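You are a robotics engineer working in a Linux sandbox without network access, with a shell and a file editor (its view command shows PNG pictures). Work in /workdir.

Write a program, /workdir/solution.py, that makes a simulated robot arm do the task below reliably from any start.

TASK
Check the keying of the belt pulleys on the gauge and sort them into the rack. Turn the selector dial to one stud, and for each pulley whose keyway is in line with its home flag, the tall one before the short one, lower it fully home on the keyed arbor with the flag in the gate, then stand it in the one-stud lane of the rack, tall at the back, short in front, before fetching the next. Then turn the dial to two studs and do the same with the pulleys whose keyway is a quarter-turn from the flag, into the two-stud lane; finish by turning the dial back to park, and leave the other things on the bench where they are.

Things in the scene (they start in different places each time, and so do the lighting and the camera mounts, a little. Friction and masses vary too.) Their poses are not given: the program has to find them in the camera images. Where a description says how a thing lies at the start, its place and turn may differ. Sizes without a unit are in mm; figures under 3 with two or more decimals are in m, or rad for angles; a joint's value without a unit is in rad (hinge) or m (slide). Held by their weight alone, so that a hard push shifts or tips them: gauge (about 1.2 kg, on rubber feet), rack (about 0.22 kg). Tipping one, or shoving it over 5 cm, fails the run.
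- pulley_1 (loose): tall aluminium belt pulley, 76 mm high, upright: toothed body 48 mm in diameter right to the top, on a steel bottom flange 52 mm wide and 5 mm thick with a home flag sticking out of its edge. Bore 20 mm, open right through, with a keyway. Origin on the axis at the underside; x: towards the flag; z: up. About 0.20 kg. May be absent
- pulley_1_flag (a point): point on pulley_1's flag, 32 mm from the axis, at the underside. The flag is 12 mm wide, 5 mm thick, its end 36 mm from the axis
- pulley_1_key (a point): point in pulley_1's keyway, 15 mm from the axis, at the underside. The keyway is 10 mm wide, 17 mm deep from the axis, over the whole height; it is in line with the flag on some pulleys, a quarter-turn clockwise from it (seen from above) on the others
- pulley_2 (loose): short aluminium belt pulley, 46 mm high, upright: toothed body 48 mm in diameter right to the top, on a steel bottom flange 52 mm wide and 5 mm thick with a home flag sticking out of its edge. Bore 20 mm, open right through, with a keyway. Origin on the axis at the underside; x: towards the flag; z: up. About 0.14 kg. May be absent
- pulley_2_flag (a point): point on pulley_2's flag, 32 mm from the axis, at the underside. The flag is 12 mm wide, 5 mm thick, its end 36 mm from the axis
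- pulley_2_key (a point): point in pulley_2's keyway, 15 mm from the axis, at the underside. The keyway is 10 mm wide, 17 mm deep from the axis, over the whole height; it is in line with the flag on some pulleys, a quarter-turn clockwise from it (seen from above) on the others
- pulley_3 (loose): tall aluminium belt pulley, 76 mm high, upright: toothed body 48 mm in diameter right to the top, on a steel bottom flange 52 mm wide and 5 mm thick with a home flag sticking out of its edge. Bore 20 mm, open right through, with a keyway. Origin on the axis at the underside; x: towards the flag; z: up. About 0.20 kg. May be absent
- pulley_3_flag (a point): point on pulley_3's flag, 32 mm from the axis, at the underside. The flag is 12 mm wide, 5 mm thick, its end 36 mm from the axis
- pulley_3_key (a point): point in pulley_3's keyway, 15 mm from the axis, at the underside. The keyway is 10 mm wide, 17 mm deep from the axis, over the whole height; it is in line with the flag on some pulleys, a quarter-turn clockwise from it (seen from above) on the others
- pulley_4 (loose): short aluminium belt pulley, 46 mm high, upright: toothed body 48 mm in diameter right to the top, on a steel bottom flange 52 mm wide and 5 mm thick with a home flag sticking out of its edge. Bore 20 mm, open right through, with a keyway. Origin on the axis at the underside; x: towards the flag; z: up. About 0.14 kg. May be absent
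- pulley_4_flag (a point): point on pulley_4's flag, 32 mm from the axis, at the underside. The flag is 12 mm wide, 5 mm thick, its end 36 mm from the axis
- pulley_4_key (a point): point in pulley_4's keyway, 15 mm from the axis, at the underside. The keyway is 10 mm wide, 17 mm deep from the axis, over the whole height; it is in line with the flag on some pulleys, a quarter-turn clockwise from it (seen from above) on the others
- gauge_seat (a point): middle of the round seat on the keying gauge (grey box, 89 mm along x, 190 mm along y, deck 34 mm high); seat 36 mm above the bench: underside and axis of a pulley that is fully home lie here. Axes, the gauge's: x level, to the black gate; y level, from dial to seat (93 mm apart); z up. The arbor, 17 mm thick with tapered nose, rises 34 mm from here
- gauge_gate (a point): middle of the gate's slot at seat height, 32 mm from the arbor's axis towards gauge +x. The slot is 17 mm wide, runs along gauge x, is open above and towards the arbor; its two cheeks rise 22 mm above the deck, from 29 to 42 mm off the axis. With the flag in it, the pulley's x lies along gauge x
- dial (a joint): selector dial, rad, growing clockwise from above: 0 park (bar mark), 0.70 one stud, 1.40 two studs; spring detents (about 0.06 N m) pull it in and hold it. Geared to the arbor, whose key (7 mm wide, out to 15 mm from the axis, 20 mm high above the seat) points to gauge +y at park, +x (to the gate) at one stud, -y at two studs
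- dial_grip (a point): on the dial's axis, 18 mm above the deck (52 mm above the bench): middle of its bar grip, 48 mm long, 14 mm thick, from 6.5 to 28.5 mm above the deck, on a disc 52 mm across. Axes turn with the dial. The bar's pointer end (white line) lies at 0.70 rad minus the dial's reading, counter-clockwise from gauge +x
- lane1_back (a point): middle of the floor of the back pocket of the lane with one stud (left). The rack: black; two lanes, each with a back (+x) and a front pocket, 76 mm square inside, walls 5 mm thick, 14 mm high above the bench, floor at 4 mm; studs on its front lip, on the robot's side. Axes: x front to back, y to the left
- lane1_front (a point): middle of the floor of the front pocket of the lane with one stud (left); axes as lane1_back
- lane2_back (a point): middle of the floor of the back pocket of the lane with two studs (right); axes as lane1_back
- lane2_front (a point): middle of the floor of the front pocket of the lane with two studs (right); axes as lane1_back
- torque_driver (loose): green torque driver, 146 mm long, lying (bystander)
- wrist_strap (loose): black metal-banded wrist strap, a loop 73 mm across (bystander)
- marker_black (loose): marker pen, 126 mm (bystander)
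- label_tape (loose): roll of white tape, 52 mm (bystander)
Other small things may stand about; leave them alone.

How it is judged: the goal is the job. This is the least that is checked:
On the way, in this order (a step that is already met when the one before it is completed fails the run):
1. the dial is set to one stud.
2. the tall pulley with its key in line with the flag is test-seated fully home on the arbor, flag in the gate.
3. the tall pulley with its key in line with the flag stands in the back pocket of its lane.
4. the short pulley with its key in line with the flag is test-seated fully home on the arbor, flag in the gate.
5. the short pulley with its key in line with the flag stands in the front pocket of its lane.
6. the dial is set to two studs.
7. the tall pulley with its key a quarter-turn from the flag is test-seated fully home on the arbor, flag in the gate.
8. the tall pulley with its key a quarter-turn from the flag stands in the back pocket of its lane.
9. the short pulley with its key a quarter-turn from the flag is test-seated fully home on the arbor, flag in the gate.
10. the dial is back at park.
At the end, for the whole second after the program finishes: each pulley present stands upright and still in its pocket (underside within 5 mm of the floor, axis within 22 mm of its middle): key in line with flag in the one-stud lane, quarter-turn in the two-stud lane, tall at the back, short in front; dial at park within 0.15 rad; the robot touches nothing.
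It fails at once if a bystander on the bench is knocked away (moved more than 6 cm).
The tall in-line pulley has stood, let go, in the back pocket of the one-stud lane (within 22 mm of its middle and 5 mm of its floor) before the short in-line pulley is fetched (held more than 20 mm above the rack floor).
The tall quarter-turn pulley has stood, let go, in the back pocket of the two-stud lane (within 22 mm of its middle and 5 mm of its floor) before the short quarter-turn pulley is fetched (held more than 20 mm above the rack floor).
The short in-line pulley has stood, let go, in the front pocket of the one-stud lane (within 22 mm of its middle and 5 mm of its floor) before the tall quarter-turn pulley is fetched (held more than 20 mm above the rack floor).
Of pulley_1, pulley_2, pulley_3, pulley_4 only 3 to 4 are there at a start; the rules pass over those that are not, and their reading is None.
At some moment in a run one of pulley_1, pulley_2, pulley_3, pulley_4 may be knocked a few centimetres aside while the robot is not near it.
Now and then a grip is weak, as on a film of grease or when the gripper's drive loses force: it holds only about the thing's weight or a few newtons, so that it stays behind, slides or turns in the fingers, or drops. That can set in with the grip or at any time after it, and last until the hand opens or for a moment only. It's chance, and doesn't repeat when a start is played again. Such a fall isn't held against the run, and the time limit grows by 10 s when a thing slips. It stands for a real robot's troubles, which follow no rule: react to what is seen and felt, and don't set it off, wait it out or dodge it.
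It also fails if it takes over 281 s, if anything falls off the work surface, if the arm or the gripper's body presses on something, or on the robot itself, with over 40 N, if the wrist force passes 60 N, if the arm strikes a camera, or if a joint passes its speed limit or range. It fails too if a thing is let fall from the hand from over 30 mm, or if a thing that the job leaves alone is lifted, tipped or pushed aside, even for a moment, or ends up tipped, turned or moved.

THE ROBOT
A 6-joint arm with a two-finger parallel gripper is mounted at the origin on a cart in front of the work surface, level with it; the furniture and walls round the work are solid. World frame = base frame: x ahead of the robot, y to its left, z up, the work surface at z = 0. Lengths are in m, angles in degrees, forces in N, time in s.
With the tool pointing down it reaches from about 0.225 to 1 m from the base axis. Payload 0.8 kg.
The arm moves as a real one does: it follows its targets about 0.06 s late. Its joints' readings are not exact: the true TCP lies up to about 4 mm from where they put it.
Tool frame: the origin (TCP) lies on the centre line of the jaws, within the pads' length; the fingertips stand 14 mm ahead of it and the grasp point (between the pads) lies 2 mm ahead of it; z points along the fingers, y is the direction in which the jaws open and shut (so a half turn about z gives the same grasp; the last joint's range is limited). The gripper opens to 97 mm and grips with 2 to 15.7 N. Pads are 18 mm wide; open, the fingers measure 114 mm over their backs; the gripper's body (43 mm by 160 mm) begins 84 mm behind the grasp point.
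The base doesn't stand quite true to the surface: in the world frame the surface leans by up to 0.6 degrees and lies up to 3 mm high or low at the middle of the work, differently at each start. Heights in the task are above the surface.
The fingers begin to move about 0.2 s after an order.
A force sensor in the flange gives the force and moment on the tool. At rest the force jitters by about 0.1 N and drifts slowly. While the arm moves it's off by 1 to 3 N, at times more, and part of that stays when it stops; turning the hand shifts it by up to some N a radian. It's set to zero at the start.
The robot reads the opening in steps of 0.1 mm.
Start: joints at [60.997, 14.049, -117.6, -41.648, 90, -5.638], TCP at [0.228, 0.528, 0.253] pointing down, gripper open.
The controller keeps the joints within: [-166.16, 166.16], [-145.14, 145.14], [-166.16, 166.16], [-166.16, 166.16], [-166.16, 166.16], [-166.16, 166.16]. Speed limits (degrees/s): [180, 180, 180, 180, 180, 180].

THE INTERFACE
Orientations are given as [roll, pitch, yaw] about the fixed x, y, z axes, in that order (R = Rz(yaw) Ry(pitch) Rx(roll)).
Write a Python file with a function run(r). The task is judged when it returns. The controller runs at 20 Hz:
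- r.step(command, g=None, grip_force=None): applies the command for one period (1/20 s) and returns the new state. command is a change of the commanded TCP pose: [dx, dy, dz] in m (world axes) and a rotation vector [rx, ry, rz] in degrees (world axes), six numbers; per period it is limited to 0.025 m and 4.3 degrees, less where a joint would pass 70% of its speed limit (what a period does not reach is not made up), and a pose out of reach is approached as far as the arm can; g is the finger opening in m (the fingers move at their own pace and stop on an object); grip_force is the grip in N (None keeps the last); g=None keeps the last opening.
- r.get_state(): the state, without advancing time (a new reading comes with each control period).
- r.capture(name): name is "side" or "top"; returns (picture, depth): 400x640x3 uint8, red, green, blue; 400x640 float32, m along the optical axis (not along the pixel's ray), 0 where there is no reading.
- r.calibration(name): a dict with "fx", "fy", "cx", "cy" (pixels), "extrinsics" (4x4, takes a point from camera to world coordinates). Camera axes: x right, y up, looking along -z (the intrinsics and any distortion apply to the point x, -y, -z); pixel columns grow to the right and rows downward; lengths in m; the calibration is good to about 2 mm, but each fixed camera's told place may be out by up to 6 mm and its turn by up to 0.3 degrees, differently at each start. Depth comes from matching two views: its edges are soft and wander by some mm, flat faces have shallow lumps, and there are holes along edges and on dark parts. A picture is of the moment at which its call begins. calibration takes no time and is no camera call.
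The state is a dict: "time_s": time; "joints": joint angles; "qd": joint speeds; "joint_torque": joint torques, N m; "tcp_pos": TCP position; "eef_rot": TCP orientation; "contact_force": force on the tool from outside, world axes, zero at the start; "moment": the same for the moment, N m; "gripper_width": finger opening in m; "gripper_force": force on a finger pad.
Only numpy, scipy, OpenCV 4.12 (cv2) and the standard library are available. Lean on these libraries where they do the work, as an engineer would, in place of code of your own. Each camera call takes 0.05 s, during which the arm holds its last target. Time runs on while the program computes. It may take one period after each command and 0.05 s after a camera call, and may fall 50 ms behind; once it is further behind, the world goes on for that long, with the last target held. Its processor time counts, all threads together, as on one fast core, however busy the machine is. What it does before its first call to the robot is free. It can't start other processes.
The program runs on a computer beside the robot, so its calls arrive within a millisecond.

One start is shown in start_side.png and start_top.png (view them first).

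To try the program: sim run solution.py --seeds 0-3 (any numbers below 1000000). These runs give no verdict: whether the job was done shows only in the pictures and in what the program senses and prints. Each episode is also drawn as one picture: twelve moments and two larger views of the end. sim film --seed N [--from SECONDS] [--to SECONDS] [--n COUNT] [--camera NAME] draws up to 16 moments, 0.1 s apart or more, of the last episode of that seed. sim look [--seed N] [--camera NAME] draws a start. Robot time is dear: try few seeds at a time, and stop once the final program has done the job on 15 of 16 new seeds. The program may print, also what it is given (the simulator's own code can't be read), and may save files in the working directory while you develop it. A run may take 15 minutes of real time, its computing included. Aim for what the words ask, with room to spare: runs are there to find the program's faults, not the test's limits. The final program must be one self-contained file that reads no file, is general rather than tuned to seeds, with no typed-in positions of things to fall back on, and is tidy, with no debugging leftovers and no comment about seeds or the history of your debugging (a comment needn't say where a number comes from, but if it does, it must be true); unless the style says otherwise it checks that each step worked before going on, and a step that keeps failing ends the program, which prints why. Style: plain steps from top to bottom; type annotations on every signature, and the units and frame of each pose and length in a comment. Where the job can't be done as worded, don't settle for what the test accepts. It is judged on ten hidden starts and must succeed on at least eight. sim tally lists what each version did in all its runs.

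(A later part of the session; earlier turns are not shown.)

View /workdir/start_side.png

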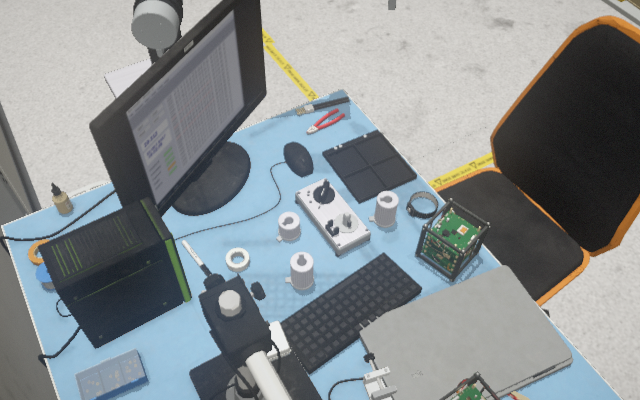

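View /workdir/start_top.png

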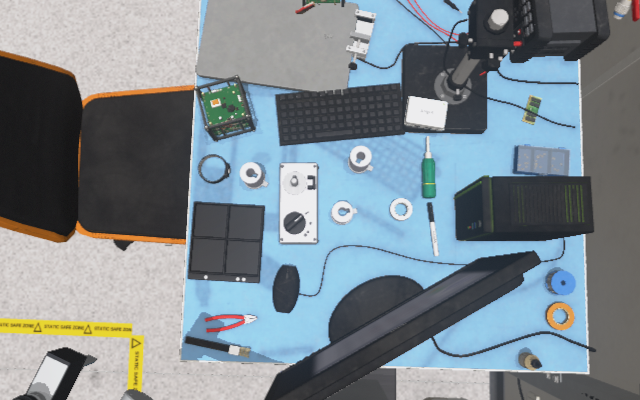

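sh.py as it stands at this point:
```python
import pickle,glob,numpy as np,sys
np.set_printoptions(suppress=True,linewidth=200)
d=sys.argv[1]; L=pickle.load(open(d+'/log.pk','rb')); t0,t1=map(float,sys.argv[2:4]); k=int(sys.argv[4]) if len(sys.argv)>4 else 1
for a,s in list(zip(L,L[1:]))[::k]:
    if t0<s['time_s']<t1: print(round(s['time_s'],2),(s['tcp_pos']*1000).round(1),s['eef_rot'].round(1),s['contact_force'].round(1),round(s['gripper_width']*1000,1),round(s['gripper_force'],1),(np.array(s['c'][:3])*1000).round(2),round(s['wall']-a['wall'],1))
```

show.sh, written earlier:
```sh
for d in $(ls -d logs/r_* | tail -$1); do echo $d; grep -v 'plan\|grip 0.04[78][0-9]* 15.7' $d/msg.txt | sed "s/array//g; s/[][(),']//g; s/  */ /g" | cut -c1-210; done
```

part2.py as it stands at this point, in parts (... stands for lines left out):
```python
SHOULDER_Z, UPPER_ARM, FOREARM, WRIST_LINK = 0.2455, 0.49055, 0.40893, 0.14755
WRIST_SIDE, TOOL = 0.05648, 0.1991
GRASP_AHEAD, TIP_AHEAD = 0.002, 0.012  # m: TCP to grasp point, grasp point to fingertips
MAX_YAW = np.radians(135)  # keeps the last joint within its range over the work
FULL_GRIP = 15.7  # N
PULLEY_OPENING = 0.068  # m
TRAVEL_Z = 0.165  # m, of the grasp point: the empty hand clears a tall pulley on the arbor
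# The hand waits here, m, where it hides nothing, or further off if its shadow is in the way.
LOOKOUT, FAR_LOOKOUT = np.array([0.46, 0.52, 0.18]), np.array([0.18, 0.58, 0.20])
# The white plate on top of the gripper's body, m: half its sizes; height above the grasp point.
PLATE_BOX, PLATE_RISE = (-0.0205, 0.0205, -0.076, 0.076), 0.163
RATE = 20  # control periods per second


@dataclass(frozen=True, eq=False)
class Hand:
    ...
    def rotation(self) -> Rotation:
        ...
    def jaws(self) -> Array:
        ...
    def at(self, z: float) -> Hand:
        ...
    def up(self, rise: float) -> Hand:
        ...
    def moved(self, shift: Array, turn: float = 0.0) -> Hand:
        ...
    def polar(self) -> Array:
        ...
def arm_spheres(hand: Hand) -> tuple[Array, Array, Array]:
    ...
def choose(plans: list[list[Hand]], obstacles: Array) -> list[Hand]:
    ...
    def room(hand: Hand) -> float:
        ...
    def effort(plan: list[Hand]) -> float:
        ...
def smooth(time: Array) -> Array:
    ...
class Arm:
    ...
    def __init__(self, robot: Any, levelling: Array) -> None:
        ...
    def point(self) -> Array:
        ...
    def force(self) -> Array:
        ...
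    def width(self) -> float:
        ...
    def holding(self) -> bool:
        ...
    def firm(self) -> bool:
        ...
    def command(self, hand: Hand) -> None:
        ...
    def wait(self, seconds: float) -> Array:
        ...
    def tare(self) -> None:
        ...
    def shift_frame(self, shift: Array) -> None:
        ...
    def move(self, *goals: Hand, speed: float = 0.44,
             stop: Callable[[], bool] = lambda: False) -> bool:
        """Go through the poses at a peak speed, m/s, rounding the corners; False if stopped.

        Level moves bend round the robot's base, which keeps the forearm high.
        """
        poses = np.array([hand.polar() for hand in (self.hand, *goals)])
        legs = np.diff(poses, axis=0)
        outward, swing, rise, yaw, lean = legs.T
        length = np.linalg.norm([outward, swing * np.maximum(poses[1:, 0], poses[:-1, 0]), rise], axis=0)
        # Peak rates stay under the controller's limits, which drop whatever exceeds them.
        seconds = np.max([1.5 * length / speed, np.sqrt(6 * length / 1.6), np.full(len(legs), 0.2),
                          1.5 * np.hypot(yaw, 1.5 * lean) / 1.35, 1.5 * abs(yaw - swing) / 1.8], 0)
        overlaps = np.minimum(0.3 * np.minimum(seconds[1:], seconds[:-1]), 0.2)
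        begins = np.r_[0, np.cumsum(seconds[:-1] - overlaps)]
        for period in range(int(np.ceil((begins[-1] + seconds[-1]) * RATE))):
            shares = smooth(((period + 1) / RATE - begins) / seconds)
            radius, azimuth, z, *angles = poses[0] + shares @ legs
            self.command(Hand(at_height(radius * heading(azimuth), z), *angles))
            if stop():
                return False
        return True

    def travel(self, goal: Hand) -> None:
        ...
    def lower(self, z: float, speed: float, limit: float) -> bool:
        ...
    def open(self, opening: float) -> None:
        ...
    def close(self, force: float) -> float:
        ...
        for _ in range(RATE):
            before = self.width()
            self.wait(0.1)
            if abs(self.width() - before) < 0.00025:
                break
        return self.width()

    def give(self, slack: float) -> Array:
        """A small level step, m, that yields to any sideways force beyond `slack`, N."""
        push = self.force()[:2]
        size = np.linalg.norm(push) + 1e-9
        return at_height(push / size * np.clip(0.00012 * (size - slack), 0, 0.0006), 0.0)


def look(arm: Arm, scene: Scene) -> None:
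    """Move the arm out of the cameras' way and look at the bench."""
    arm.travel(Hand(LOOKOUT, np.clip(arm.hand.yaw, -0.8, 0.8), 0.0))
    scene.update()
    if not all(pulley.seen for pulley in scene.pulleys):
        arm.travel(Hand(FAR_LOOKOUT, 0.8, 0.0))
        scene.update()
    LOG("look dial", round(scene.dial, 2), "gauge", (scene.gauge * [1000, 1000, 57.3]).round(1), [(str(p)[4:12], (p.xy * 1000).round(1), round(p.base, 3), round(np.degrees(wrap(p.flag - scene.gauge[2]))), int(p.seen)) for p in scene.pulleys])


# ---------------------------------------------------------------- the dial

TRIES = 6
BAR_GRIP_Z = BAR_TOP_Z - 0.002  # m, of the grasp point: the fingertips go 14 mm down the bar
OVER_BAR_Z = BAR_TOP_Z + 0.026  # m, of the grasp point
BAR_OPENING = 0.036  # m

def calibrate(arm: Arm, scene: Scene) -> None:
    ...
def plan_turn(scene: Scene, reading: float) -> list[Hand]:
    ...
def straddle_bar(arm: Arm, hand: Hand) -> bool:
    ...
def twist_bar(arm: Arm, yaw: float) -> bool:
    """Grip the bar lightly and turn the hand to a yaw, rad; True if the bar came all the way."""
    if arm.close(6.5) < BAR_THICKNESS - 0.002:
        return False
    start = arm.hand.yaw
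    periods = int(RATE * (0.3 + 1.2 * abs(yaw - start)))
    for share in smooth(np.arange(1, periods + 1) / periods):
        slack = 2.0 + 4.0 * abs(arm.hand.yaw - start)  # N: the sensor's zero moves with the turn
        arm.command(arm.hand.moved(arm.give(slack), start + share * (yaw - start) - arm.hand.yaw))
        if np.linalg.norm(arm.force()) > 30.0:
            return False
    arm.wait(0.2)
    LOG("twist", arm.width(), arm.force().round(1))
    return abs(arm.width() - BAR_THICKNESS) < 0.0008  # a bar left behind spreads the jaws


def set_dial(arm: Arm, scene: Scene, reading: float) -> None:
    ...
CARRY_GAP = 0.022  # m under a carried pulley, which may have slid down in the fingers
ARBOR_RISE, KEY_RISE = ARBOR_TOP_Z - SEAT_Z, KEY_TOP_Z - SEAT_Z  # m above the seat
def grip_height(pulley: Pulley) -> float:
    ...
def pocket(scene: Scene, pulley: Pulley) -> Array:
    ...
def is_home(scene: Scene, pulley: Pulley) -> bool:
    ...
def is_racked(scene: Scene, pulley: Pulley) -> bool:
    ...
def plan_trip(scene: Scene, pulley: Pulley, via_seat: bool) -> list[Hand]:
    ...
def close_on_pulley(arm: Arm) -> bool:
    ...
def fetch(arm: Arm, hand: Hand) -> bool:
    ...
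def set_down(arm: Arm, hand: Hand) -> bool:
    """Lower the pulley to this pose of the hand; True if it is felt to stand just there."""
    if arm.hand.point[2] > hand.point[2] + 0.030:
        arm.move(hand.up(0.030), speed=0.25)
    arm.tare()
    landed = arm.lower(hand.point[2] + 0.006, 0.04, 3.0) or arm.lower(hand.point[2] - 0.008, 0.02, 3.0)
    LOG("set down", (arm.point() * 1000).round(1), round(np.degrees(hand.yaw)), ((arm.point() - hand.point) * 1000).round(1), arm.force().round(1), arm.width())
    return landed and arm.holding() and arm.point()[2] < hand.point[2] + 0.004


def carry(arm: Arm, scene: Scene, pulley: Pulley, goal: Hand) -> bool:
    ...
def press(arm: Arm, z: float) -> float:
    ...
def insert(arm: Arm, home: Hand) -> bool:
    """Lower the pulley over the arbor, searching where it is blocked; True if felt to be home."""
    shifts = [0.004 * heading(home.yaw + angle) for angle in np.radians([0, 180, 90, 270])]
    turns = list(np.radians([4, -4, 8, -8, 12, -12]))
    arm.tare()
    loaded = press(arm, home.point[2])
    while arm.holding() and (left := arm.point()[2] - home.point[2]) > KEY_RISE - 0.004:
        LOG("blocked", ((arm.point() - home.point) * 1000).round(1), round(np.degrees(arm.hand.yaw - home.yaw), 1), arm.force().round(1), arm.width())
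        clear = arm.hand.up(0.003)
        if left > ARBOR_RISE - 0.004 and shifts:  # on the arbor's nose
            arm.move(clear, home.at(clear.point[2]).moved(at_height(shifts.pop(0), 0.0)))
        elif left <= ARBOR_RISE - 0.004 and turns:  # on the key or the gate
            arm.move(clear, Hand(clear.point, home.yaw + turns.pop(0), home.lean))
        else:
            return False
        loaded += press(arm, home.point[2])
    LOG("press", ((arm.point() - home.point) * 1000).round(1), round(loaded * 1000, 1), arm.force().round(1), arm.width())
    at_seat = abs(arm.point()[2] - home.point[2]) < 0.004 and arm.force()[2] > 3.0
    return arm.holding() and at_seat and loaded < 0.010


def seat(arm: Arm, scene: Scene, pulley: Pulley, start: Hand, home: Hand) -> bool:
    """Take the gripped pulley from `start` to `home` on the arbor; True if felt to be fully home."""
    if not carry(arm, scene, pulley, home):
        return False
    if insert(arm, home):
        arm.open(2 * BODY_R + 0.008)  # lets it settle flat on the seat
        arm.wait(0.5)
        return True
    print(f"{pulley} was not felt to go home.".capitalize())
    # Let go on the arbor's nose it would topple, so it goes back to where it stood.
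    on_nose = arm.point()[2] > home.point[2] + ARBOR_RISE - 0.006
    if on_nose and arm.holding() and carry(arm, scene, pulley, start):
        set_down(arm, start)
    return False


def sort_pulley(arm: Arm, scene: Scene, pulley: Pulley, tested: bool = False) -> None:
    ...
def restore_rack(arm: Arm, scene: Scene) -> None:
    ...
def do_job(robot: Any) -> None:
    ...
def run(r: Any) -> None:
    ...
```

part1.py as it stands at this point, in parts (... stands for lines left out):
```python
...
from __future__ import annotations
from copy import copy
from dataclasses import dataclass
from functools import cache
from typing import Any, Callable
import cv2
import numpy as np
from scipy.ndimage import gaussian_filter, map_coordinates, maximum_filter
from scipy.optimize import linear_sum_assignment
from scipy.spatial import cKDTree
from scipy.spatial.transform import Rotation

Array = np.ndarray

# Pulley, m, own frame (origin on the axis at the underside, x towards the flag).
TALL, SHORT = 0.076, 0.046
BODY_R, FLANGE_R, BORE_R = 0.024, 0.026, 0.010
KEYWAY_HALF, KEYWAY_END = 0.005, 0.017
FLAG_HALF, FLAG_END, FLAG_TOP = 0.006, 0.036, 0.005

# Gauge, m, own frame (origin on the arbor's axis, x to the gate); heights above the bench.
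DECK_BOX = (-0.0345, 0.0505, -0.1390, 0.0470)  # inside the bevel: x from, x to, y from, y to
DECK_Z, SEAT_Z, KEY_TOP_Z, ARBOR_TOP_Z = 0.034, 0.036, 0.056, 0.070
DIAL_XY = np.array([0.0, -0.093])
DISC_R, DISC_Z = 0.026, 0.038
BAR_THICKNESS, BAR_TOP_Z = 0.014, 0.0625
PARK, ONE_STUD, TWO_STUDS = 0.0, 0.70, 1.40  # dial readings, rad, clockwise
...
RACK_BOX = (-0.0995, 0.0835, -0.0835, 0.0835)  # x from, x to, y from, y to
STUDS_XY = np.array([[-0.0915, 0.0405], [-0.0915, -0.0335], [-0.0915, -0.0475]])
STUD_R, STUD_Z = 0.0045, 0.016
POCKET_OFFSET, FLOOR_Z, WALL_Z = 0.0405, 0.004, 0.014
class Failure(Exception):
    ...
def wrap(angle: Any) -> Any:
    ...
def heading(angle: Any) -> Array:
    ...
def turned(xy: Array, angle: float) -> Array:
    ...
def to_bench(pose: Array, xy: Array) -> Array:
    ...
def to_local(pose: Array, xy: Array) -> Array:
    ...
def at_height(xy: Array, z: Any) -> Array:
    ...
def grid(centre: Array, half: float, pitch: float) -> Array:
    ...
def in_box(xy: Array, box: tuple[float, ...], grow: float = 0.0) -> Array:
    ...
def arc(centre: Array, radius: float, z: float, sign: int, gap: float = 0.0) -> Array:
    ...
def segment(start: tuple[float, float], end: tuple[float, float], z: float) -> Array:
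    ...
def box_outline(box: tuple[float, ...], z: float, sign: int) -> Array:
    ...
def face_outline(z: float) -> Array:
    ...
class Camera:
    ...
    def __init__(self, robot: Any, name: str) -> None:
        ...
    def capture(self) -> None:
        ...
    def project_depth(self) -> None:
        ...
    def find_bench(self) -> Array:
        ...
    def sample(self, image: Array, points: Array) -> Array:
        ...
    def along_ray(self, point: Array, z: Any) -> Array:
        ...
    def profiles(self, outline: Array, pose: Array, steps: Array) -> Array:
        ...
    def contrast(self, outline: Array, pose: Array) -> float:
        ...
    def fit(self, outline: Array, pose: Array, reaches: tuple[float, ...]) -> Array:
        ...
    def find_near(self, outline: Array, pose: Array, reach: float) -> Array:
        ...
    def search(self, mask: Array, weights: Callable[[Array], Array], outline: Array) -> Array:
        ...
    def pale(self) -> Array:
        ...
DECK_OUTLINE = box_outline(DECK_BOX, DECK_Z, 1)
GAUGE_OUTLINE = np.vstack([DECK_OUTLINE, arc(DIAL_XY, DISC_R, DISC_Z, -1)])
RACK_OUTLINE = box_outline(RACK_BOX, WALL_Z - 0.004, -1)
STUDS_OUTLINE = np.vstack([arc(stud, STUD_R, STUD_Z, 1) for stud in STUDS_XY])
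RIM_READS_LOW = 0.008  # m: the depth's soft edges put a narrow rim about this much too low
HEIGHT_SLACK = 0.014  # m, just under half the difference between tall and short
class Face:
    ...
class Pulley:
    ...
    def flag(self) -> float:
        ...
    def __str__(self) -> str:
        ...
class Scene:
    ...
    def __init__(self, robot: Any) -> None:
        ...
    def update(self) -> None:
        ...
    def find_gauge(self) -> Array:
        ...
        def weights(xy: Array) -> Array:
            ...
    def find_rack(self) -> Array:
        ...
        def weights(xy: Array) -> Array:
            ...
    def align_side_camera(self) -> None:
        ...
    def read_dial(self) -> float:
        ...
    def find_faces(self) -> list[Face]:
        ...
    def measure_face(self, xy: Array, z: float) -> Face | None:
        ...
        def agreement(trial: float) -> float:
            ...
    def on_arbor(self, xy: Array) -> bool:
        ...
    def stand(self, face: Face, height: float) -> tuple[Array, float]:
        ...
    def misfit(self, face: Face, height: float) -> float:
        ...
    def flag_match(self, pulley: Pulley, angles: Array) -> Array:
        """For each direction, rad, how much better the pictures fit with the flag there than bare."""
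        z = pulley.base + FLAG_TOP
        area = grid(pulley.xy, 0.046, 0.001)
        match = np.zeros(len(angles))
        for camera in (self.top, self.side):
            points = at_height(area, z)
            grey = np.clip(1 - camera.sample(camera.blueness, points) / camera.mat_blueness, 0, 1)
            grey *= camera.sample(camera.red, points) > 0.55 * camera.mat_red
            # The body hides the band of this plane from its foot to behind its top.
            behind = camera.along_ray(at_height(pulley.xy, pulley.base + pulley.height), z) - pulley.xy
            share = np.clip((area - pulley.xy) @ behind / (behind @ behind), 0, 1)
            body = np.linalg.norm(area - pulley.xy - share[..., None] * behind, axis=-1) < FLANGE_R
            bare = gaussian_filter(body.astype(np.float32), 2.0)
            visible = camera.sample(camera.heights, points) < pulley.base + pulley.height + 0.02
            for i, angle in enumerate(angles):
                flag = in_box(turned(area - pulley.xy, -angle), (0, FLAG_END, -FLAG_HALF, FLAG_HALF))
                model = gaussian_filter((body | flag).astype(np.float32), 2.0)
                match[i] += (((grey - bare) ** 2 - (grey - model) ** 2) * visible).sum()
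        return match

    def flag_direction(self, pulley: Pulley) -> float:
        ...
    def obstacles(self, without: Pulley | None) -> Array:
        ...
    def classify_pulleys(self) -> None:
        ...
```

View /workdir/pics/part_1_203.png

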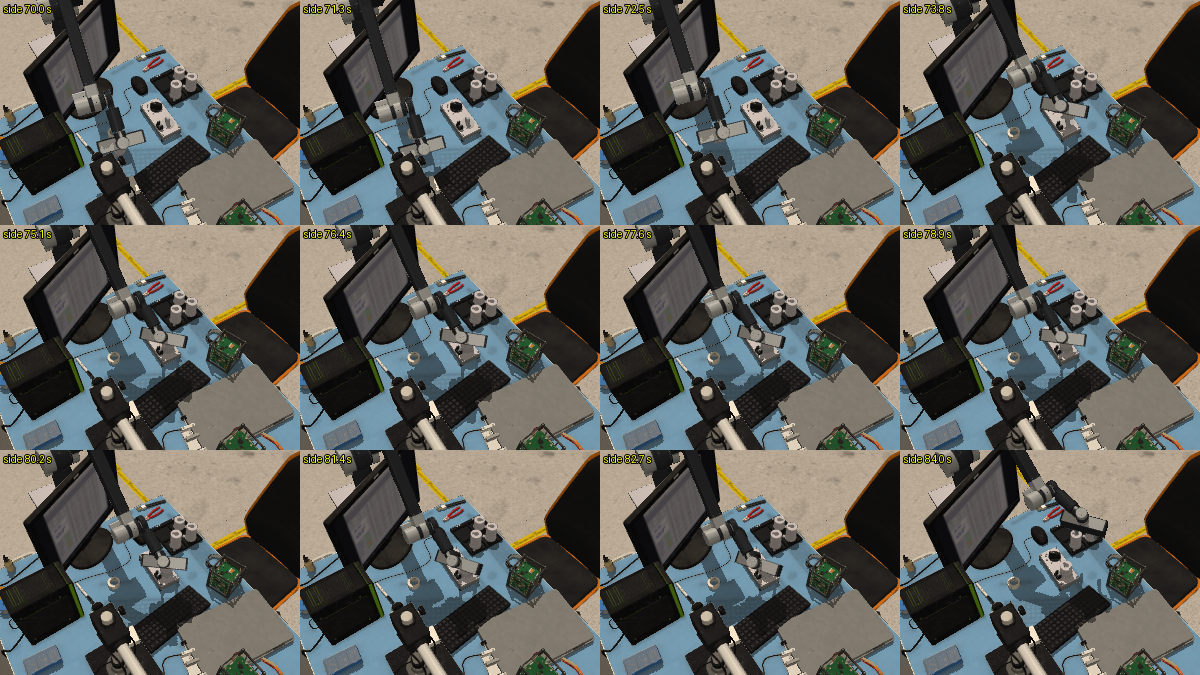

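```bash
cd /workdir && cat > ev.py <<'E'
import pickle,glob,numpy as np,sys
for d in sorted(glob.glob('logs/r_*'))[-int(sys.argv[1]):]:
    L=pickle.load(open(d+'/log.pk','rb')); print(d)
    since=0
    for a,s in zip(L,L[1:]):
        if s['g']==0.0 and s['f']>15 and s['gripper_width']>0.04: since+=1
        else: since=0
        if since>8 and (abs(s['gripper_width']-a['gripper_width'])>0.00025 or abs(s['gripper_force']-15.7)>0.6):
            print('  ',round(s['time_s'],2),round(a['gripper_width']*1000,1),round(s['gripper_width']*1000,1),round(s['gripper_force'],1),(s['tcp_pos']*1000).round(1),s['contact_force'].round(1))
E
python3 ev.py 4; python3 sh.py logs/r_1799234904037 47.5 53 2 | cut -c1-150
```

```text
logs/r_1799234902286
   1.35 66.0 58.6 0.0 [297.4 496.4 245. ] [-0.4  0.8  2.2]
   1.4 58.6 51.2 0.0 [311.5 488.3 242.3] [-0.2  1.2  1.8]
   1.45 51.2 43.8 0.0 [326.3 479.3 239.5] [-0.9  0.9  0.5]
   73.93 48.8 47.8 15.9 [670.3 138.5 131.6] [ 1.9  5.  -0.2]
logs/r_1799234904037
   1.87 66.0 58.6 0.0 [298.  494.2 245.5] [ 0.5 -1.4 -0.5]
   1.92 58.6 51.2 0.0 [312.2 485.7 242.9] [-0.  -0.2 -0. ]
   1.97 51.2 43.8 0.0 [327.  476.2 240.1] [ 0.2 -0.7  0.6]
logs/r_1799234904514
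   1.85 66.0 58.6 0.0 [296.6 495.6 245. ] [-1.   1.3 -1.1]
   1.9 58.6 51.2 0.0 [310.5 487.4 242.7] [-1.8  1.5 -1. ]
   1.95 51.2 43.8 0.0 [325.2 478.3 240.4] [-2.3  0.3  0.4]
   18.46 48.6 48.0 15.7 [686.2 -72.9 153.7] [-0.8 -0.9 -3.3]
logs/r_1799234904554
   1.99 66.0 58.6 0.0 [300.1 492.5 244.8] [-0.9  1.2 -0.7]
   2.04 58.6 51.2 0.0 [314.5 483.5 242. ] [-1.8  2.3 -0.9]
   2.09 51.2 43.8 0.0 [329.5 473.5 239. ] [-0.4  1.7 -1. ]
   72.52 48.1 48.0 5.5 [687.5  15.5  35.6] [ 2.3  0.6 -0.3]
   72.57 48.0 48.0 3.7 [687.1  15.6  37.1] [ 1.6  0.6 -0.6]
   72.62 48.0 48.0 3.6 [687.5  15.5  38.8] [ 1.3  0.4 -0.4]
   72.67 48.0 48.0 3.6 [687.6  15.5  39.5] [ 1.3  0.4 -0.2]
   72.72 48.0 48.0 3.5 [687.6  15.5  39.8] [ 1.4  0.4 -0.3]
   72.77 48.0 48.0 3.5 [687.7  15.5  40.1] [ 1.6  0.6 -0.7]
   72.82 48.0 48.0 3.5 [687.7  15.5  40.4] [ 1.5  0.4 -0.2]
   72.87 48.0 48.0 3.5 [687.7  15.5  40.4] [ 1.8  0.6 -0.2]
   72.92 48.0 48.0 3.5 [687.7  15.5  40.4] [ 1.7  0.7 -0.2]
   72.97 48.0 48.0 3.5 [688.   15.5  40.6] [ 1.2  0.7 -0.5]
   73.02 48.0 48.0 3.5 [688.5  15.5  41. ] [ 1.6  0.5 -0.4]
   73.07 48.0 48.0 3.6 [689.   15.4  41.1] [1.2 0.6 0.3]
   73.12 48.0 48.0 3.5 [689.1  15.4  40.4] [1.1 0.7 0.6]
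   73.17 48.0 48.0 3.5 [689.   15.4  38.9] [1.3 1.  1.1]
   73.22 48.0 48.0 3.5 [688.8  15.5  37.1] [1.9 1.5 0.8]
   73.27 48.0 48.0 3.5 [688.5  15.5  35.3] [2.3 1.  1.2]
   73.32 48.0 48.0 3.5 [688.2  15.5  33.5] [2.3 0.9 1.1]
   73.37 48.0 48.0 3.5 [688.   15.5  31.9] [1.8 1.3 1.4]
   73.42 48.0 48.0 3.5 [687.8  15.5  30.4] [2.2 0.6 1.1]
   73.47 48.0 48.0 3.5 [687.6  15.5  29.1] [1.6 0.6 1.3]
   81.65 48.8 48.8 14.4 [687.6  16.8 128.4] [ 1.  -0.1 -1.6]
   81.7 48.8 48.2 15.7 [687.5  19.4 128.3] [ 0.6 -0.8 -1.5]
47.54 [654.4 242.   61.6] [180.   -0.4   0. ] [-1.3 -1.3  0.4] 68.0 0.0 [ 0.  -0.  -0.5] 0.1
47.64 [654.  241.9  60. ] [179.9  -0.3   0. ] [-1.6 -0.9  0.5] 68.0 0.0 [0. 0. 0.] 0.1
47.74 [654.1 241.9  60. ] [179.9  -0.4   0. ] [-1.3 -0.8  0.5] 68.0 0.0 [0. 0. 0.] 0.1
47.84 [654.1 242.   60. ] [179.9  -0.4   0. ] [-1.1 -0.7  0.9] 58.9 0.0 [0. 0. 0.] 0.1
47.94 [654.1 242.   60.1] [180.   -0.3  -0. ] [-1.9  0.2  1.2] 47.9 15.7 [0. 0. 0.] 0.1
48.04 [654.1 241.9  60.1] [180.   -0.4  -0. ] [-0.9 -0.5  0.7] 47.9 15.7 [0. 0. 0.] 0.1
48.14 [654.  241.8  60.1] [180.   -0.3  -0. ] [-0.1 -0.2 -1.3] 47.9 15.7 [-0.02  0.    3.86] 0.2
48.24 [652.3 241.   65.6] [179.8   0.2  -0. ] [-1.2 -0.3 -3.5] 47.9 15.7 [-0.04  0.    7.55] 0.1
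48.34 [651.7 240.7  82.8] [179.9   0.1  -0. ] [-0.8 -0.7 -2.4] 47.9 15.7 [-0.05  0.    9.57] 0.1
48.44 [649.8 240.2 102.2] [179.8   0.2  -0. ] [-1.6 -1.4 -3.2] 47.9 15.7 [-0.06  0.    9.91] 0.1
48.54 [649.2 240.  121.5] [179.8   0.2  -0. ] [-0.9 -0.7 -2.9] 47.9 15.7 [-0.05  0.    8.56] 0.1
48.64 [649.8 240.2 138.4] [179.9   0.1  -0. ] [-1.6 -0.9 -2. ] 47.9 15.7 [-0.03  0.    5.54] 0.1
48.74 [651.4 240.7 149.5] [179.9  -0.2  -0. ] [-1.5 -1.  -2.2] 47.9 15.7 [-0.01  0.    0.89] 0.1
48.84 [652.8 239.6 152. ] [180.   -0.3  -0.1] [-2.   0.3 -3.2] 47.9 15.7 [ 0.73 -5.19  0.01] 0.1
48.94 [656.8 228.4 152.9] [180.   -0.4  -0.4] [-1.8  1.1 -3.4] 47.9 15.7 [ 1.16 -9.87  0.01] 0.2
49.04 [660.5 206.8 154. ] [-180.    -0.5   -1.1] [-1.5  1.  -2.3] 47.9 15.7 [  1.01 -11.97   0.01] 0.1
49.14 [662.2 181.8 154. ] [180.   -0.5  -2. ] [-0.5 -0.4 -2.3] 47.9 15.7 [  0.56 -11.49   0.01] 0.3
49.24 [663.2 159.1 154. ] [180.   -0.5  -2.8] [-2.  -1.4 -2.7] 47.9 15.7 [ 0.16 -8.48  0.  ] 0.2
49.34 [663.  143.9 153.9] [180.   -0.5  -3.4] [-1.9 -0.9 -2.9] 47.9 15.7 [ 0.   -2.98  0.  ] 0.1
49.44 [662.4 140.3 153.6] [180.   -0.5  -3.5] [-1.4 -0.5 -2.5] 47.9 15.7 [0. 0. 0.] 0.1
49.54 [662.3 140.2 153.6] [180.   -0.5  -3.4] [-1.1 -0.8 -2.3] 47.9 15.7 [0. 0. 0.] 0.1
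49.64 [662.1 140.2 153.5] [180.   -0.5  -3.4] [-1.  -0.5 -2.1] 47.9 15.7 [0. 0. 0.] 0.1
49.74 [662.4 140.2 153.6] [-180.    -0.7   -3.4] [-1.3 -0.7 -2.5] 47.9 15.7 [ 0.01 -0.   -2.  ] 0.1
49.84 [662.9 140.3 152.9] [-179.9   -1.    -3.4] [-1.7 -0.7 -1.5] 47.9 15.7 [ 0.01 -0.   -2.  ] 0.2
49.94 [662.6 140.5 147.9] [-180.    -0.8   -3.4] [-1.7 -1.3 -1.5] 47.9 15.7 [ 0.01 -0.   -2.  ] 0.1
50.04 [661.9 141.2 141.7] [-180.    -0.6   -3.4] [-1.6 -0.6 -1.8] 47.9 15.7 [ 0.01 -0.   -2.  ] 0.1
50.14 [661.6 141.7 136.3] [180.   -0.5  -3.3] [-1.2 -0.9 -2. ] 47.9 15.7 [ 0.01 -0.   -2.  ] 0.1
50.24 [661.3 141.9 132.2] [180.   -0.4  -3.3] [-1.5 -0.9 -2.1] 47.9 15.7 [ 0.01 -0.   -1.  ] 0.1
50.34 [661.5 142.1 130.2] [180.   -0.5  -3.3] [-1.4 -0.9 -1.6] 47.9 15.7 [ 0.01 -0.   -1.  ] 0.1
50.44 [661.6 142.2 128.5] [180.   -0.5  -3.3] [-1.5 -0.7 -2. ] 47.9 15.7 [ 0.01 -0.   -1.  ] 0.1
50.54 [661.6 142.2 126.4] [180.   -0.5  -3.3] [-1.4 -0.7 -2.2] 47.9 15.7 [ 0.01 -0.   -1.  ] 0.1
50.64 [661.5 142.1 124.3] [180.   -0.5  -3.3] [-2.  -1.1 -2.2] 47.9 15.7 [ 0.01 -0.   -1.  ] 0.1
50.74 [661.5 142.1 122.2] [180.   -0.5  -3.2] [-1.9 -1.3 -1.9] 47.9 15.7 [ 0.01 -0.   -1.  ] 0.1
50.84 [661.5 142.1 120.2] [180.   -0.5  -3.3] [-1.2 -1.8 -1.8] 47.9 15.7 [-0.   -0.03 -1.  ] 0.2
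50.94 [661.5 142.1 118.2] [180.   -0.5  -3.2] [-1.6 -2.2 -1.6] 47.9 15.7 [-0.03 -0.08 -1.  ] 0.1
51.04 [661.4 142.1 116.2] [180.   -0.5  -3.2] [-1.4 -2.  -1.7] 47.9 15.7 [-0.03 -0.09 -1.  ] 0.1
51.14 [661.3 142.1 114.2] [180.   -0.5  -3.2] [-1.3 -1.7 -1.8] 47.9 15.7 [-0.01 -0.06 -1.  ] 0.1
51.24 [661.3 142.1 112.2] [180.   -0.5  -3.2] [-1.4 -1.5 -2. ] 47.9 15.7 [ 0.   -0.01 -1.  ] 0.1
51.34 [661.3 142.1 110.2] [180.   -0.5  -3.2] [-1.6 -2.  -1.4] 47.9 15.7 [-0.   -0.05 -1.  ] 0.1
51.44 [661.3 142.1 108.2] [180.   -0.5  -3.2] [-1.8 -1.3 -1.5] 47.9 15.7 [-0.01 -0.02 -1.  ] 0.1
51.54 [661.2 142.1 106.2] [180.   -0.5  -3.2] [-1.5 -2.3 -1.7] 47.9 15.7 [-0.01 -0.02 -1.  ] 0.1
51.64 [661.2 142.1 104.2] [180.   -0.5  -3.2] [-1.7 -1.6 -1.6] 47.9 15.7 [-0.03 -0.11 -1.  ] 0.1
51.74 [661.1 142.1 102.2] [180.   -0.4  -3.2] [-1.1 -1.9 -1.4] 47.9 15.7 [-0.02 -0.08 -1.  ] 0.1
51.84 [661.9 142.1 101.9] [180.   -0.7  -3.2] [-6.8 -4.   8.7] 47.9 15.7 [-0.31 -0.25  0.2 ] 0.1
51.94 [661.7 142.1 101.8] [-180.    -0.7   -3.1] [-5.9 -3.7 10.1] 47.9 15.7 [-0.52 -0.31  0.2 ] 0.2
52.04 [661.5 142.1 101.7] [-180.    -0.8   -3.1] [-5.8 -3.7 11.9] 47.9 15.7 [-0.46 -0.3   0.2 ] 0.2
52.14 [661.3 142.1 101.6] [-180.    -0.8   -3.1] [-4.7 -3.2 14. ] 47.9 15.7 [-0.41 -0.29  0.2 ] 0.1
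52.24 [660.8 142.  101.5] [-179.9   -0.8   -3. ] [-2.1 -1.3 10.6] 47.9 15.7 [-0.26 -0.21  0.2 ] 0.1
52.34 [660.5 142.  101.5] [-179.9   -0.8   -3. ] [ 0.  -0.6  8.1] 47.9 15.7 [-0.   0.   0.2] 0.1
52.44 [660.5 142.  101.5] [-179.9   -0.8   -3. ] [ 0.2 -0.9  7. ] 47.9 15.7 [ 0.04 -0.01  0.2 ] 0.1
52.54 [660.5 142.  101.5] [-179.9   -0.8   -3. ] [ 0.1 -0.7  6.1] 47.9 15.7 [0. 0. 0.] 0.1
52.64 [660.5 142.  101.5] [-179.9   -0.8   -3. ] [-0.1 -0.9  6.1] 47.9 15.7 [0. 0. 0.] 0.1
52.74 [658.9 142.1 100.3] [-179.9   -0.5   -3. ] [-1.6 -1.4  0.2] 51.1 0.0 [0. 0. 0.] 0.1
52.84 [656.5 141.4  98.5] [-179.9   -0.2   -3. ] [-1.6 -0.8  0.2] 63.5 0.0 [0. 0. 0.] 0.1
52.94 [656.5 140.4  99.6] [-179.9   -0.2   -3.1] [-1.3 -1.2  0.3] 67.5 0.0 [-0.01  0.    1.86] 0.1
```

```bash
cd /workdir && python3 - <<'E'
s=open('part2.py').read()
old=s[s.index('    def give(self'):s.index('def look(')]
new='''    def give(self, slack: float) -> Array:
        """A small level step, m, that yields to any sideways force beyond `slack`, N."""
        push = self.force()[:2]
        size = np.linalg.norm(push) + 1e-9
        return at_height(push / size * np.clip(0.00012 * (size - slack), 0, 0.0006), 0.0)

    def twist(self, yaw: float, rate: float) -> bool:
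        """Turn on the spot to a yaw, rad, at `rate`, rad/s, yielding sideways; False if jammed."""
        start = self.hand.yaw
        periods = int(RATE * (0.3 + abs(yaw - start) / rate))
        for goal in start + smooth(np.arange(1, periods + 1) / periods) * (yaw - start):
            slack = 2.0 + 4.0 * abs(goal - start)  # N: the sensor's zero moves with the turn
            self.command(self.hand.moved(self.give(slack), goal - self.hand.yaw))
            if np.linalg.norm(self.force()) > 30.0:
                return False
        return True


'''
s=s.replace(old,new)
old=s[s.index('    if arm.close(6.5) <'):s.index('    arm.wait(0.2)\n    LOG("twist"')]
s=s.replace(old,'''    if arm.close(6.5) < BAR_THICKNESS - 0.002 or not arm.twist(yaw, 0.83):
        return False
''')
s=s.replace('''            arm.move(clear, Hand(clear.point, home.yaw + turns.pop(0), home.lean))
''','''            arm.move(clear)
            if not arm.twist(home.yaw + turns.pop(0), 0.3):
                return False
''')
s=s.replace('[4, -4, 8, -8, 12, -12]','[5, -5, 10, -10, 15, -15]')
s=s.replace('clear = arm.hand.up(0.003)','clear = arm.hand.up(0.004)')
s=s.replace("# The white plate on top of the gripper's body, m: half its sizes; height above the grasp point.","# The white plate on top of the gripper's body, m: its box in the tool frame, and its height\n# above the grasp point.")
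open('part2.py','w').write(s)
E
cat > inject.py <<'E'

_ins = insert
_errs = [9, -12, -8, 13]
def insert(arm, home):
    e = np.radians(_errs.pop(0)) if _errs else 0
    arm.move(arm.hand.moved(np.zeros(3), e))
    LOG("inject", np.degrees(e))
    return _ins(arm, home.moved(np.zeros(3), e))
E
cat part1.py part2.py tail.py inject.py > devinj.py && time sim run devinj.py --seeds 203,207; bash show.sh 2
```

```text
seed 203: ran (114.89 s, 2.94 s of it while the program computed)
  peaks (forces smoothed over 0.04 s; joint_speed as a share of its limit): {'wrist_N': 16.91, 'joint_speed': 0.59}
  printed:
    /workdir/logs/r_1799235455519
    The tall in-line pulley is tested and racked.
    The short in-line pulley was not felt to go home.
    The short in-line pulley is not racked yet.
    The short in-line pulley is tested and racked.
    The tall quarter-turn pulley is tested and racked.
    The short quarter-turn pulley is tested and racked.
    Done: every pulley is tested and racked, and the dial is at park.
    wall 586
seed 207: ran (126.28 s, 3.03 s of it while the program computed)
  peaks (forces smoothed over 0.04 s; joint_speed as a share of its limit): {'wrist_N': 14.9, 'joint_speed': 0.56}
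  printed:
    /workdir/logs/r_1799235458449
    The tall in-line pulley is tested and racked.
    The short in-line pulley is tested and racked.
    The tall quarter-turn pulley is tested and racked.
    The short quarter-turn pulley is tested and racked.
    Done: every pulley is tested and racked, and the dial is at park.
    wall 603
seed 203 drawn, picture: /workdir/pics/film_66_203.png
seed 207 drawn, picture: /workdir/pics/film_66_207.png
2 run
logs/r_1799235455519
 0.8 7 rack -0.17 -0.19 0.94 0.25 0.82
 3.6 23 sight 0.9003170132637024 0.18452622344544536
 5.3 29 calibrated 0. -6.8 1.2
 9.5 45 twist 0.014039000000000001 -3.8 -3.4 11. 
 12.1 62 look dial 0.7 gauge 668.2 146.2 -92.9 short in 591.1 29.2 0.0 53 1 tall qua 648.7 255.9 0.0 25 1 short qu 692.7 -65.8 0.0 28 1 tall in- 699.1 34.7 0.0 -29 1
 17.7 91 inject 9.0
 19.9 104 blocked 0.8 1. 19. 0.0 0.4 0.3 8.5 0.047571
 21.7 114 blocked 1.1 1.7 18.7 5.0 -1.1 0.2 9.6 0.047571
 23.9 125 press -1.1 1.8 -0.4 0.7 -1.6 0.2 5. 0.047571
 25.1 131 grip 0.047571 15.5 -0.2 0.7 2.4
 29.5 156 set down 548.8 352.5 61.6 -14 1.3 0.9 -2.4 -2.1 -1.1 9.8 0.04747
 31.5 171 look dial 0.7 gauge 666.5 146.9 -92.7 short in 591.1 29.2 0.0 52 1 tall qua 648.7 255.9 0.0 25 1 short qu 650.8 -72.6 0.0 32 1 tall in- 547.5 355.9 0.004 -40 1
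 37.5 204 inject -12.000000000000002
 39.9 217 blocked -1.4 -0.5 17.9 0.0 -0.5 1.1 6.9 0.048783
 42.3 230 press -2.7 -2.3 -1.2 14.9 -5. -0.8 8.1 0.048783
 45.0 249 look dial 0.7 gauge 664.3 146.9 -93. short in 664.8 147.6 0.036 -7 1 tall qua 648.7 255.9 0.0 25 1 short qu 650.8 -72.6 0.0 33 1 tall in- 547.5 355.9 0.004 -40 1
 53.0 292 set down 467.1 352.5 40.7 -20 0.5 0.6 -1.3 -1.9 -1.1 8.4 0.048177
 55.0 307 look dial 0.7 gauge 664.3 147. -93. short in 465.1 356.4 0.004 -42 1 tall qua 648.7 255.9 0.0 25 1 short qu 650.8 -72.6 0.0 33 1 tall in- 547.5 355.9 0.004 -40 1
 60.2 328 twist 0.013938 2.7 0.8 -3.6
 62.8 343 look dial 1.4 gauge 665.1 147. -93.1 short in 465.1 356.4 0.004 -42 1 tall qua 648.7 255.9 0.0 25 1 short qu 650.8 -72.6 0.0 33 1 tall in- 547.5 355.9 0.004 -40 1
 67.5 363 inject -8.0
 69.7 373 blocked 0.8 0.5 20. 0.0 0.8 0.5 10.5 0.04848
 71.9 388 press 0.4 -1.6 0.5 1.9 -2. -0.5 8.4 0.04848
 77.0 416 set down 548.6 270.8 62.6 -23 1.5 0.3 -1.4 -1.9 -2.1 11.5 0.04848
 79.2 428 look dial 1.4 gauge 665.1 147. -93.1 short in 465.1 356.4 0.004 -42 1 tall qua 548.2 274.5 0.004 -43 1 short qu 650.8 -72.6 0.0 33 1 tall in- 547.5 355.9 0.004 -39 1
 85.9 464 inject 13.0
 88.4 472 blocked -1.4 0.3 17.5 0.0 -1.1 -1. 9.7 0.047874
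 90.2 480 blocked -0.2 -2.5 18.5 5.0 -1.1 -0.2 8.3 0.047874
 92.6 488 blocked -4. -2.3 16.6 -5.0 0.2 2.1 9.6 0.047874
 94.8 495 blocked -4.5 -0.6 19.2 10.0 -0.4 -1.9 7.3 0.047874
 97.6 507 press -6.6 -4.2 -0. 4.3 -0.5 -0.2 6.3 0.047874
 103.2 546 set down 464.1 271.5 40.7 14 0.9 0.6 -1.3 -0.7 -0.1 8.2 0.047874
 105.4 556 look dial 1.4 gauge 659.8 144.5 -93.7 short in 465.1 356.4 0.004 -41 1 tall qua 548.2 274.5 0.004 -42 1 short qu 465.2 274.9 0.004 49 1 tall in- 547.5 355.9 0.004 -39 1
 110.9 572 twist 0.014039000000000001 -6. -3.1 12.6
 113.6 586 look dial 0.0 gauge 659.7 144.5 -93.6 short in 465.1 356.4 0.004 -41 1 tall qua 548.2 274.5 0.004 -42 1 short qu 465.2 274.9 0.004 49 1 tall in- 547.4 355.9 0.004 -39 1
logs/r_1799235458449
 0.9 16 rack 1.0 -0.21 -0.28 0.02 0.84
 3.7 28 sight 0.8743816614151001 0.18000971058464724
 6.3 38 calibrated 4.6 3. -10.4
 10.7 56 twist 0.013938 -2.4 -4.3 11.6
 13.3 72 look dial 0.7 gauge 637.3 149.4 -91.2 tall qua 569.4 20.3 0.0 -19 1 short in 660.7 238.4 0.0 28 1 short qu 687.5 -75.5 0.0 6 1 tall in- 689.9 31.3 0.0 -38 1
 18.9 101 inject 9.0
 21.1 112 blocked 0.7 1. 19.5 0.0 0.7 0.5 8.1 0.048379
 22.9 119 blocked 0.8 2. 19.3 5.0 -0.7 0.8 8.6 0.048379
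 25.2 129 press -1.1 1.6 0.2 3.7 -1.9 -0.7 5.7 0.048379
 30.4 156 set down 564.7 334.9 63.3 -8 1. 0.8 -0.7 -1.6 -1.1 7.8 0.048379
 32.4 169 look dial 0.7 gauge 636.4 150.4 -90.6 tall qua 569.4 20.3 0.0 -19 1 short in 660.7 238.4 0.0 28 1 short qu 687.5 -75.5 0.0 6 1 tall in- 563.9 335.5 0.004 -47 1
 37.3 189 inject -12.000000000000002
 39.6 206 blocked -0.9 -0.1 18.6 0.0 -1.1 1.9 6.8 0.048884000000000004
 42.2 219 blocked -3.3 1.7 16.4 5.0 0.2 -1.1 4.1 0.048884000000000004
 44.5 233 blocked 0.5 3.1 17.4 -5.0 -0.8 0.5 8.4 0.048884000000000004
 46.8 245 press 0.2 0.5 0.8 5.8 -0.8 -1.4 3.3 0.048884000000000004
 52.2 279 set down 480.6 334.9 42.9 -28 0.6 0.9 0.9 -1.4 -0.9 7.8 0.048783
 54.3 294 look dial 0.7 gauge 638.5 150.7 -90.6 tall qua 539.8 -24.8 0.0 -22 1 short in 482.4 335. 0.004 45 1 short qu 687.5 -75.5 0.0 6 1 tall in- 563.9 335.5 0.004 -47 1
 59.7 322 twist 0.013938 3. -0.8 -4.2
 62.3 338 look dial 1.4 gauge 639.5 150.7 -90.7 tall qua 539.8 -24.7 0.0 -22 1 short in 482.4 335. 0.004 45 1 short qu 687.5 -75.5 0.0 6 1 tall in- 563.9 335.5 0.004 -47 1
 68.7 379 inject -8.0
 70.8 387 blocked 0.7 0.5 22.7 0.0 -0.7 0.6 7.6 0.047874
 72.4 394 blocked 0.6 0.9 22.7 5.0 -0.1 -1.2 6.2 0.047874
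 74.5 404 blocked 3.4 0.6 22. -5.0 -0.9 1.3 9.7 0.047874
 77.1 415 blocked 0.4 2.5 21.3 10.0 1.4 0. 8.6 0.047874
 79.6 425 blocked 3.2 1.9 21.7 -10.0 -1.2 -0.5 8.3 0.047874
 82.7 441 press 1.4 3.4 3.4 1.4 -1.8 0.1 9.9 0.047874
 87.8 464 set down 564.1 253.6 65.2 -22 0.6 1.1 1.2 -0.8 -2.3 10.3 0.047874
 89.9 474 look dial 1.4 gauge 637.6 153.1 -89.9 tall qua 561.8 256. 0.004 -53 1 short in 482.4 335. 0.004 44 1 short qu 687.5 -75.5 0.0 5 1 tall in- 563.9 335.5 0.004 -48 1
 96.5 500 inject 13.0
 98.7 507 blocked 0.6 0.6 20. 0.0 -1.9 0.8 12.9 0.048278
 100.5 514 blocked -0.8 1. 19.8 5.0 -1.7 -0.8 16.7 0.048278
 102.2 523 blocked 0.1 -0.3 19.9 -5.0 -3.9 1.8 5.6 0.048177
 104.5 536 blocked 0.3 0.2 20.2 10.0 0.2 0.3 12. 0.048177
 107.4 546 press -1.9 -0.8 0.9 2.5 -0.1 -0.3 4. 0.048177
 112.7 565 set down 480.9 253.7 41.5 41 1.3 0.9 -0.5 -1.3 -0.4 11.1 0.048177
 115.0 575 look dial 1.4 gauge 635.3 153. -89.8 tall qua 561.8 256. 0.004 -53 1 short in 482.4 335. 0.004 44 1 short qu 481.9 253.7 0.004 44 1 tall in- 563.9 335.5 0.004 -48 1
 122.3 593 twist 0.013938 -1.6 -3.9 -7.5
 124.9 603 look dial 0.0 gauge 636.1 153.2 -90.3 tall qua 561.8 256. 0.004 -52 1 short in 482.4 335. 0.004 45 1 short qu 481.9 253.7 0.004 45 1 tall in- 563.9 335.5 0.004 -48 1

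real	10m33.190s
user	0m0.077s
sys	0m0.020s
```

```bash
cd /workdir && python3 - <<'E'
s=open('part2.py').read()
s=s.replace("home.point[2]) > KEY_RISE - 0.004:","home.point[2]) > KEY_RISE - 0.007:")
s=s.replace('''        length = np.linalg.norm([outward, swing * np.maximum(poses[1:, 0], poses[:-1, 0]), rise], axis=0)
''','''        sideways = swing * np.maximum(poses[1:, 0], poses[:-1, 0])
        length = np.linalg.norm([outward, sideways, rise], axis=0)
''')
s=s.replace('''    if arm.hand.point[2] > hand.point[2] + 0.030:
        arm.move(hand.up(0.030), speed=0.25)
    arm.tare()
    landed = arm.lower(hand.point[2] + 0.006, 0.04, 3.0) or arm.lower(hand.point[2] - 0.008, 0.02, 3.0)
''','''    z = hand.point[2]
    if arm.hand.point[2] > z + 0.030:
        arm.move(hand.up(0.030), speed=0.25)
    arm.tare()
    landed = arm.lower(z + 0.006, 0.04, 3.0) or arm.lower(z - 0.008, 0.02, 3.0)
''').replace("return landed and arm.holding() and arm.point()[2] < hand.point[2] + 0.004","return landed and arm.holding() and arm.point()[2] < z + 0.004")
s=s.replace('"""Take the gripped pulley from `start` to `home` on the arbor; True if felt to be fully home."""','"""Take the gripped pulley from `start` to `home` on the arbor; True if felt to be home."""')
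open('part2.py','w').write(s)
s=open('part1.py').read()
s=s.replace('"""For each direction, rad, how much better the pictures fit with the flag there than bare."""','"""For each direction, rad, how much better the pictures fit with a flag there than none."""')
s=s.replace('''            behind = camera.along_ray(at_height(pulley.xy, pulley.base + pulley.height), z) - pulley.xy
''','''            behind = camera.along_ray(top, z) - pulley.xy
''').replace('''        z = pulley.base + FLAG_TOP
''','''        z, top = pulley.base + FLAG_TOP, at_height(pulley.xy, pulley.base + pulley.height)
''').replace("camera.sample(camera.heights, points) < pulley.base + pulley.height + 0.02","camera.sample(camera.heights, points) < top[2] + 0.02")
s=s.replace('''                flag = in_box(turned(area - pulley.xy, -angle), (0, FLAG_END, -FLAG_HALF, FLAG_HALF))
''','''                flag = in_box(turned(area - pulley.xy, -angle), FLAG_BOX)
''').replace("FLAG_HALF, FLAG_END, FLAG_TOP = 0.006, 0.036, 0.005","FLAG_BOX, FLAG_TOP = (0.0, 0.036, -0.006, 0.006), 0.005  # box: x from, x to, y from, y to")
open('part1.py','w').write(s)
E
cat > mk.sh <<'E'
cat part1.py part2.py | grep -v '^\s*LOG(' > solution.py
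cat part1.py part2.py tail.py > devsol.py
python3 - <<'P'
import ast,re,collections
src=open('solution.py').read(); t=ast.parse(src)
for i,l in enumerate(src.splitlines(),1):
    if len(l)>100: print('long',i,len(l))
for n in ast.walk(t):
    if isinstance(n,ast.FunctionDef):
        a=n.args
        for x in a.args+a.kwonlyargs+([a.vararg] if a.vararg else []):
            if x.annotation is None and x.arg!='self': print('noann',n.name,x.arg)
        if n.returns is None: print('noret',n.name)
        st={x.id for x in ast.walk(n) if isinstance(x,ast.Name) and isinstance(x.ctx,ast.Store)}|{x.arg for x in a.args}
        ld={x.id for x in ast.walk(n) if isinstance(x,ast.Name) and isinstance(x.ctx,ast.Load)}
        if st-ld-{'_','self'}: print('unused',n.name,st-ld)
c=collections.Counter(re.findall(r'[A-Za-z_]\w*',src))
names={x.id for n in t.body for x in ast.walk(n) if isinstance(n,ast.Assign) and isinstance(x,ast.Name)}|{n.name for n in ast.walk(t) if isinstance(n,ast.FunctionDef)}|{a.name for n in t.body if isinstance(n,(ast.Import,ast.ImportFrom)) for a in n.names}|{n.attr for n in ast.walk(t) if isinstance(n,ast.Attribute) and isinstance(n.ctx,ast.Store)}
print('once',[n for n in names if c[n]<2], len(src.splitlines()),'lines')
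P
E
bash mk.sh; grep -n "FLAG_END\|FLAG_HALF\|LOG" solution.py; export OPENBLAS_NUM_THREADS=1; head -20 dev11.py
```

```text
once ['numpy', 'run', '__str__', 'annotations'] 1037 lines
import glob,pickle,time,sys
from dev import Fake
from dev6 import F
import devsol
from devsol import *
cv2.setNumThreads(1); R=[]
def L(*a): R.append(a[1:] if a[0]=='rack' else (min(x[3] for x in a[1]),a[1][0][1],a[1][0][2]))
devsol.LOG=L
src=[F(d) for d in sorted(glob.glob('logs/r_*'))[-4:]]+[Fake(pickle.load(open(f,'rb'))) for f in sorted(glob.glob('data/[gh]_*.pkl'))]
for i,f in enumerate(src):
    R.clear(); S=Scene(f)
    plan_turn(S,.7); S.dial=1.4; plan_turn(S,0)
    for p in S.pulleys: plan_trip(S,p,True)
    print(i,(S.rack*[1e3,1e3,57.3]).round(),str(R).replace(' ',''))
S=Scene(src[2]); p=[p for p in S.pulleys if p.height==SHORT and p.quarter][0]; O=S.obstacles(None); O=O[(O[:,2]>.1)]; S.obstacles=lambda w:O; S.flag_direction=lambda p:-np.pi/2
for x in np.arange(.76,.50,-.04):
    row=[]
    for y in np.arange(.08,-.17,-.04):
        p.xy=np.array([x,y])
        try: plan_trip(S,p,True); row.append(R[-1])
```

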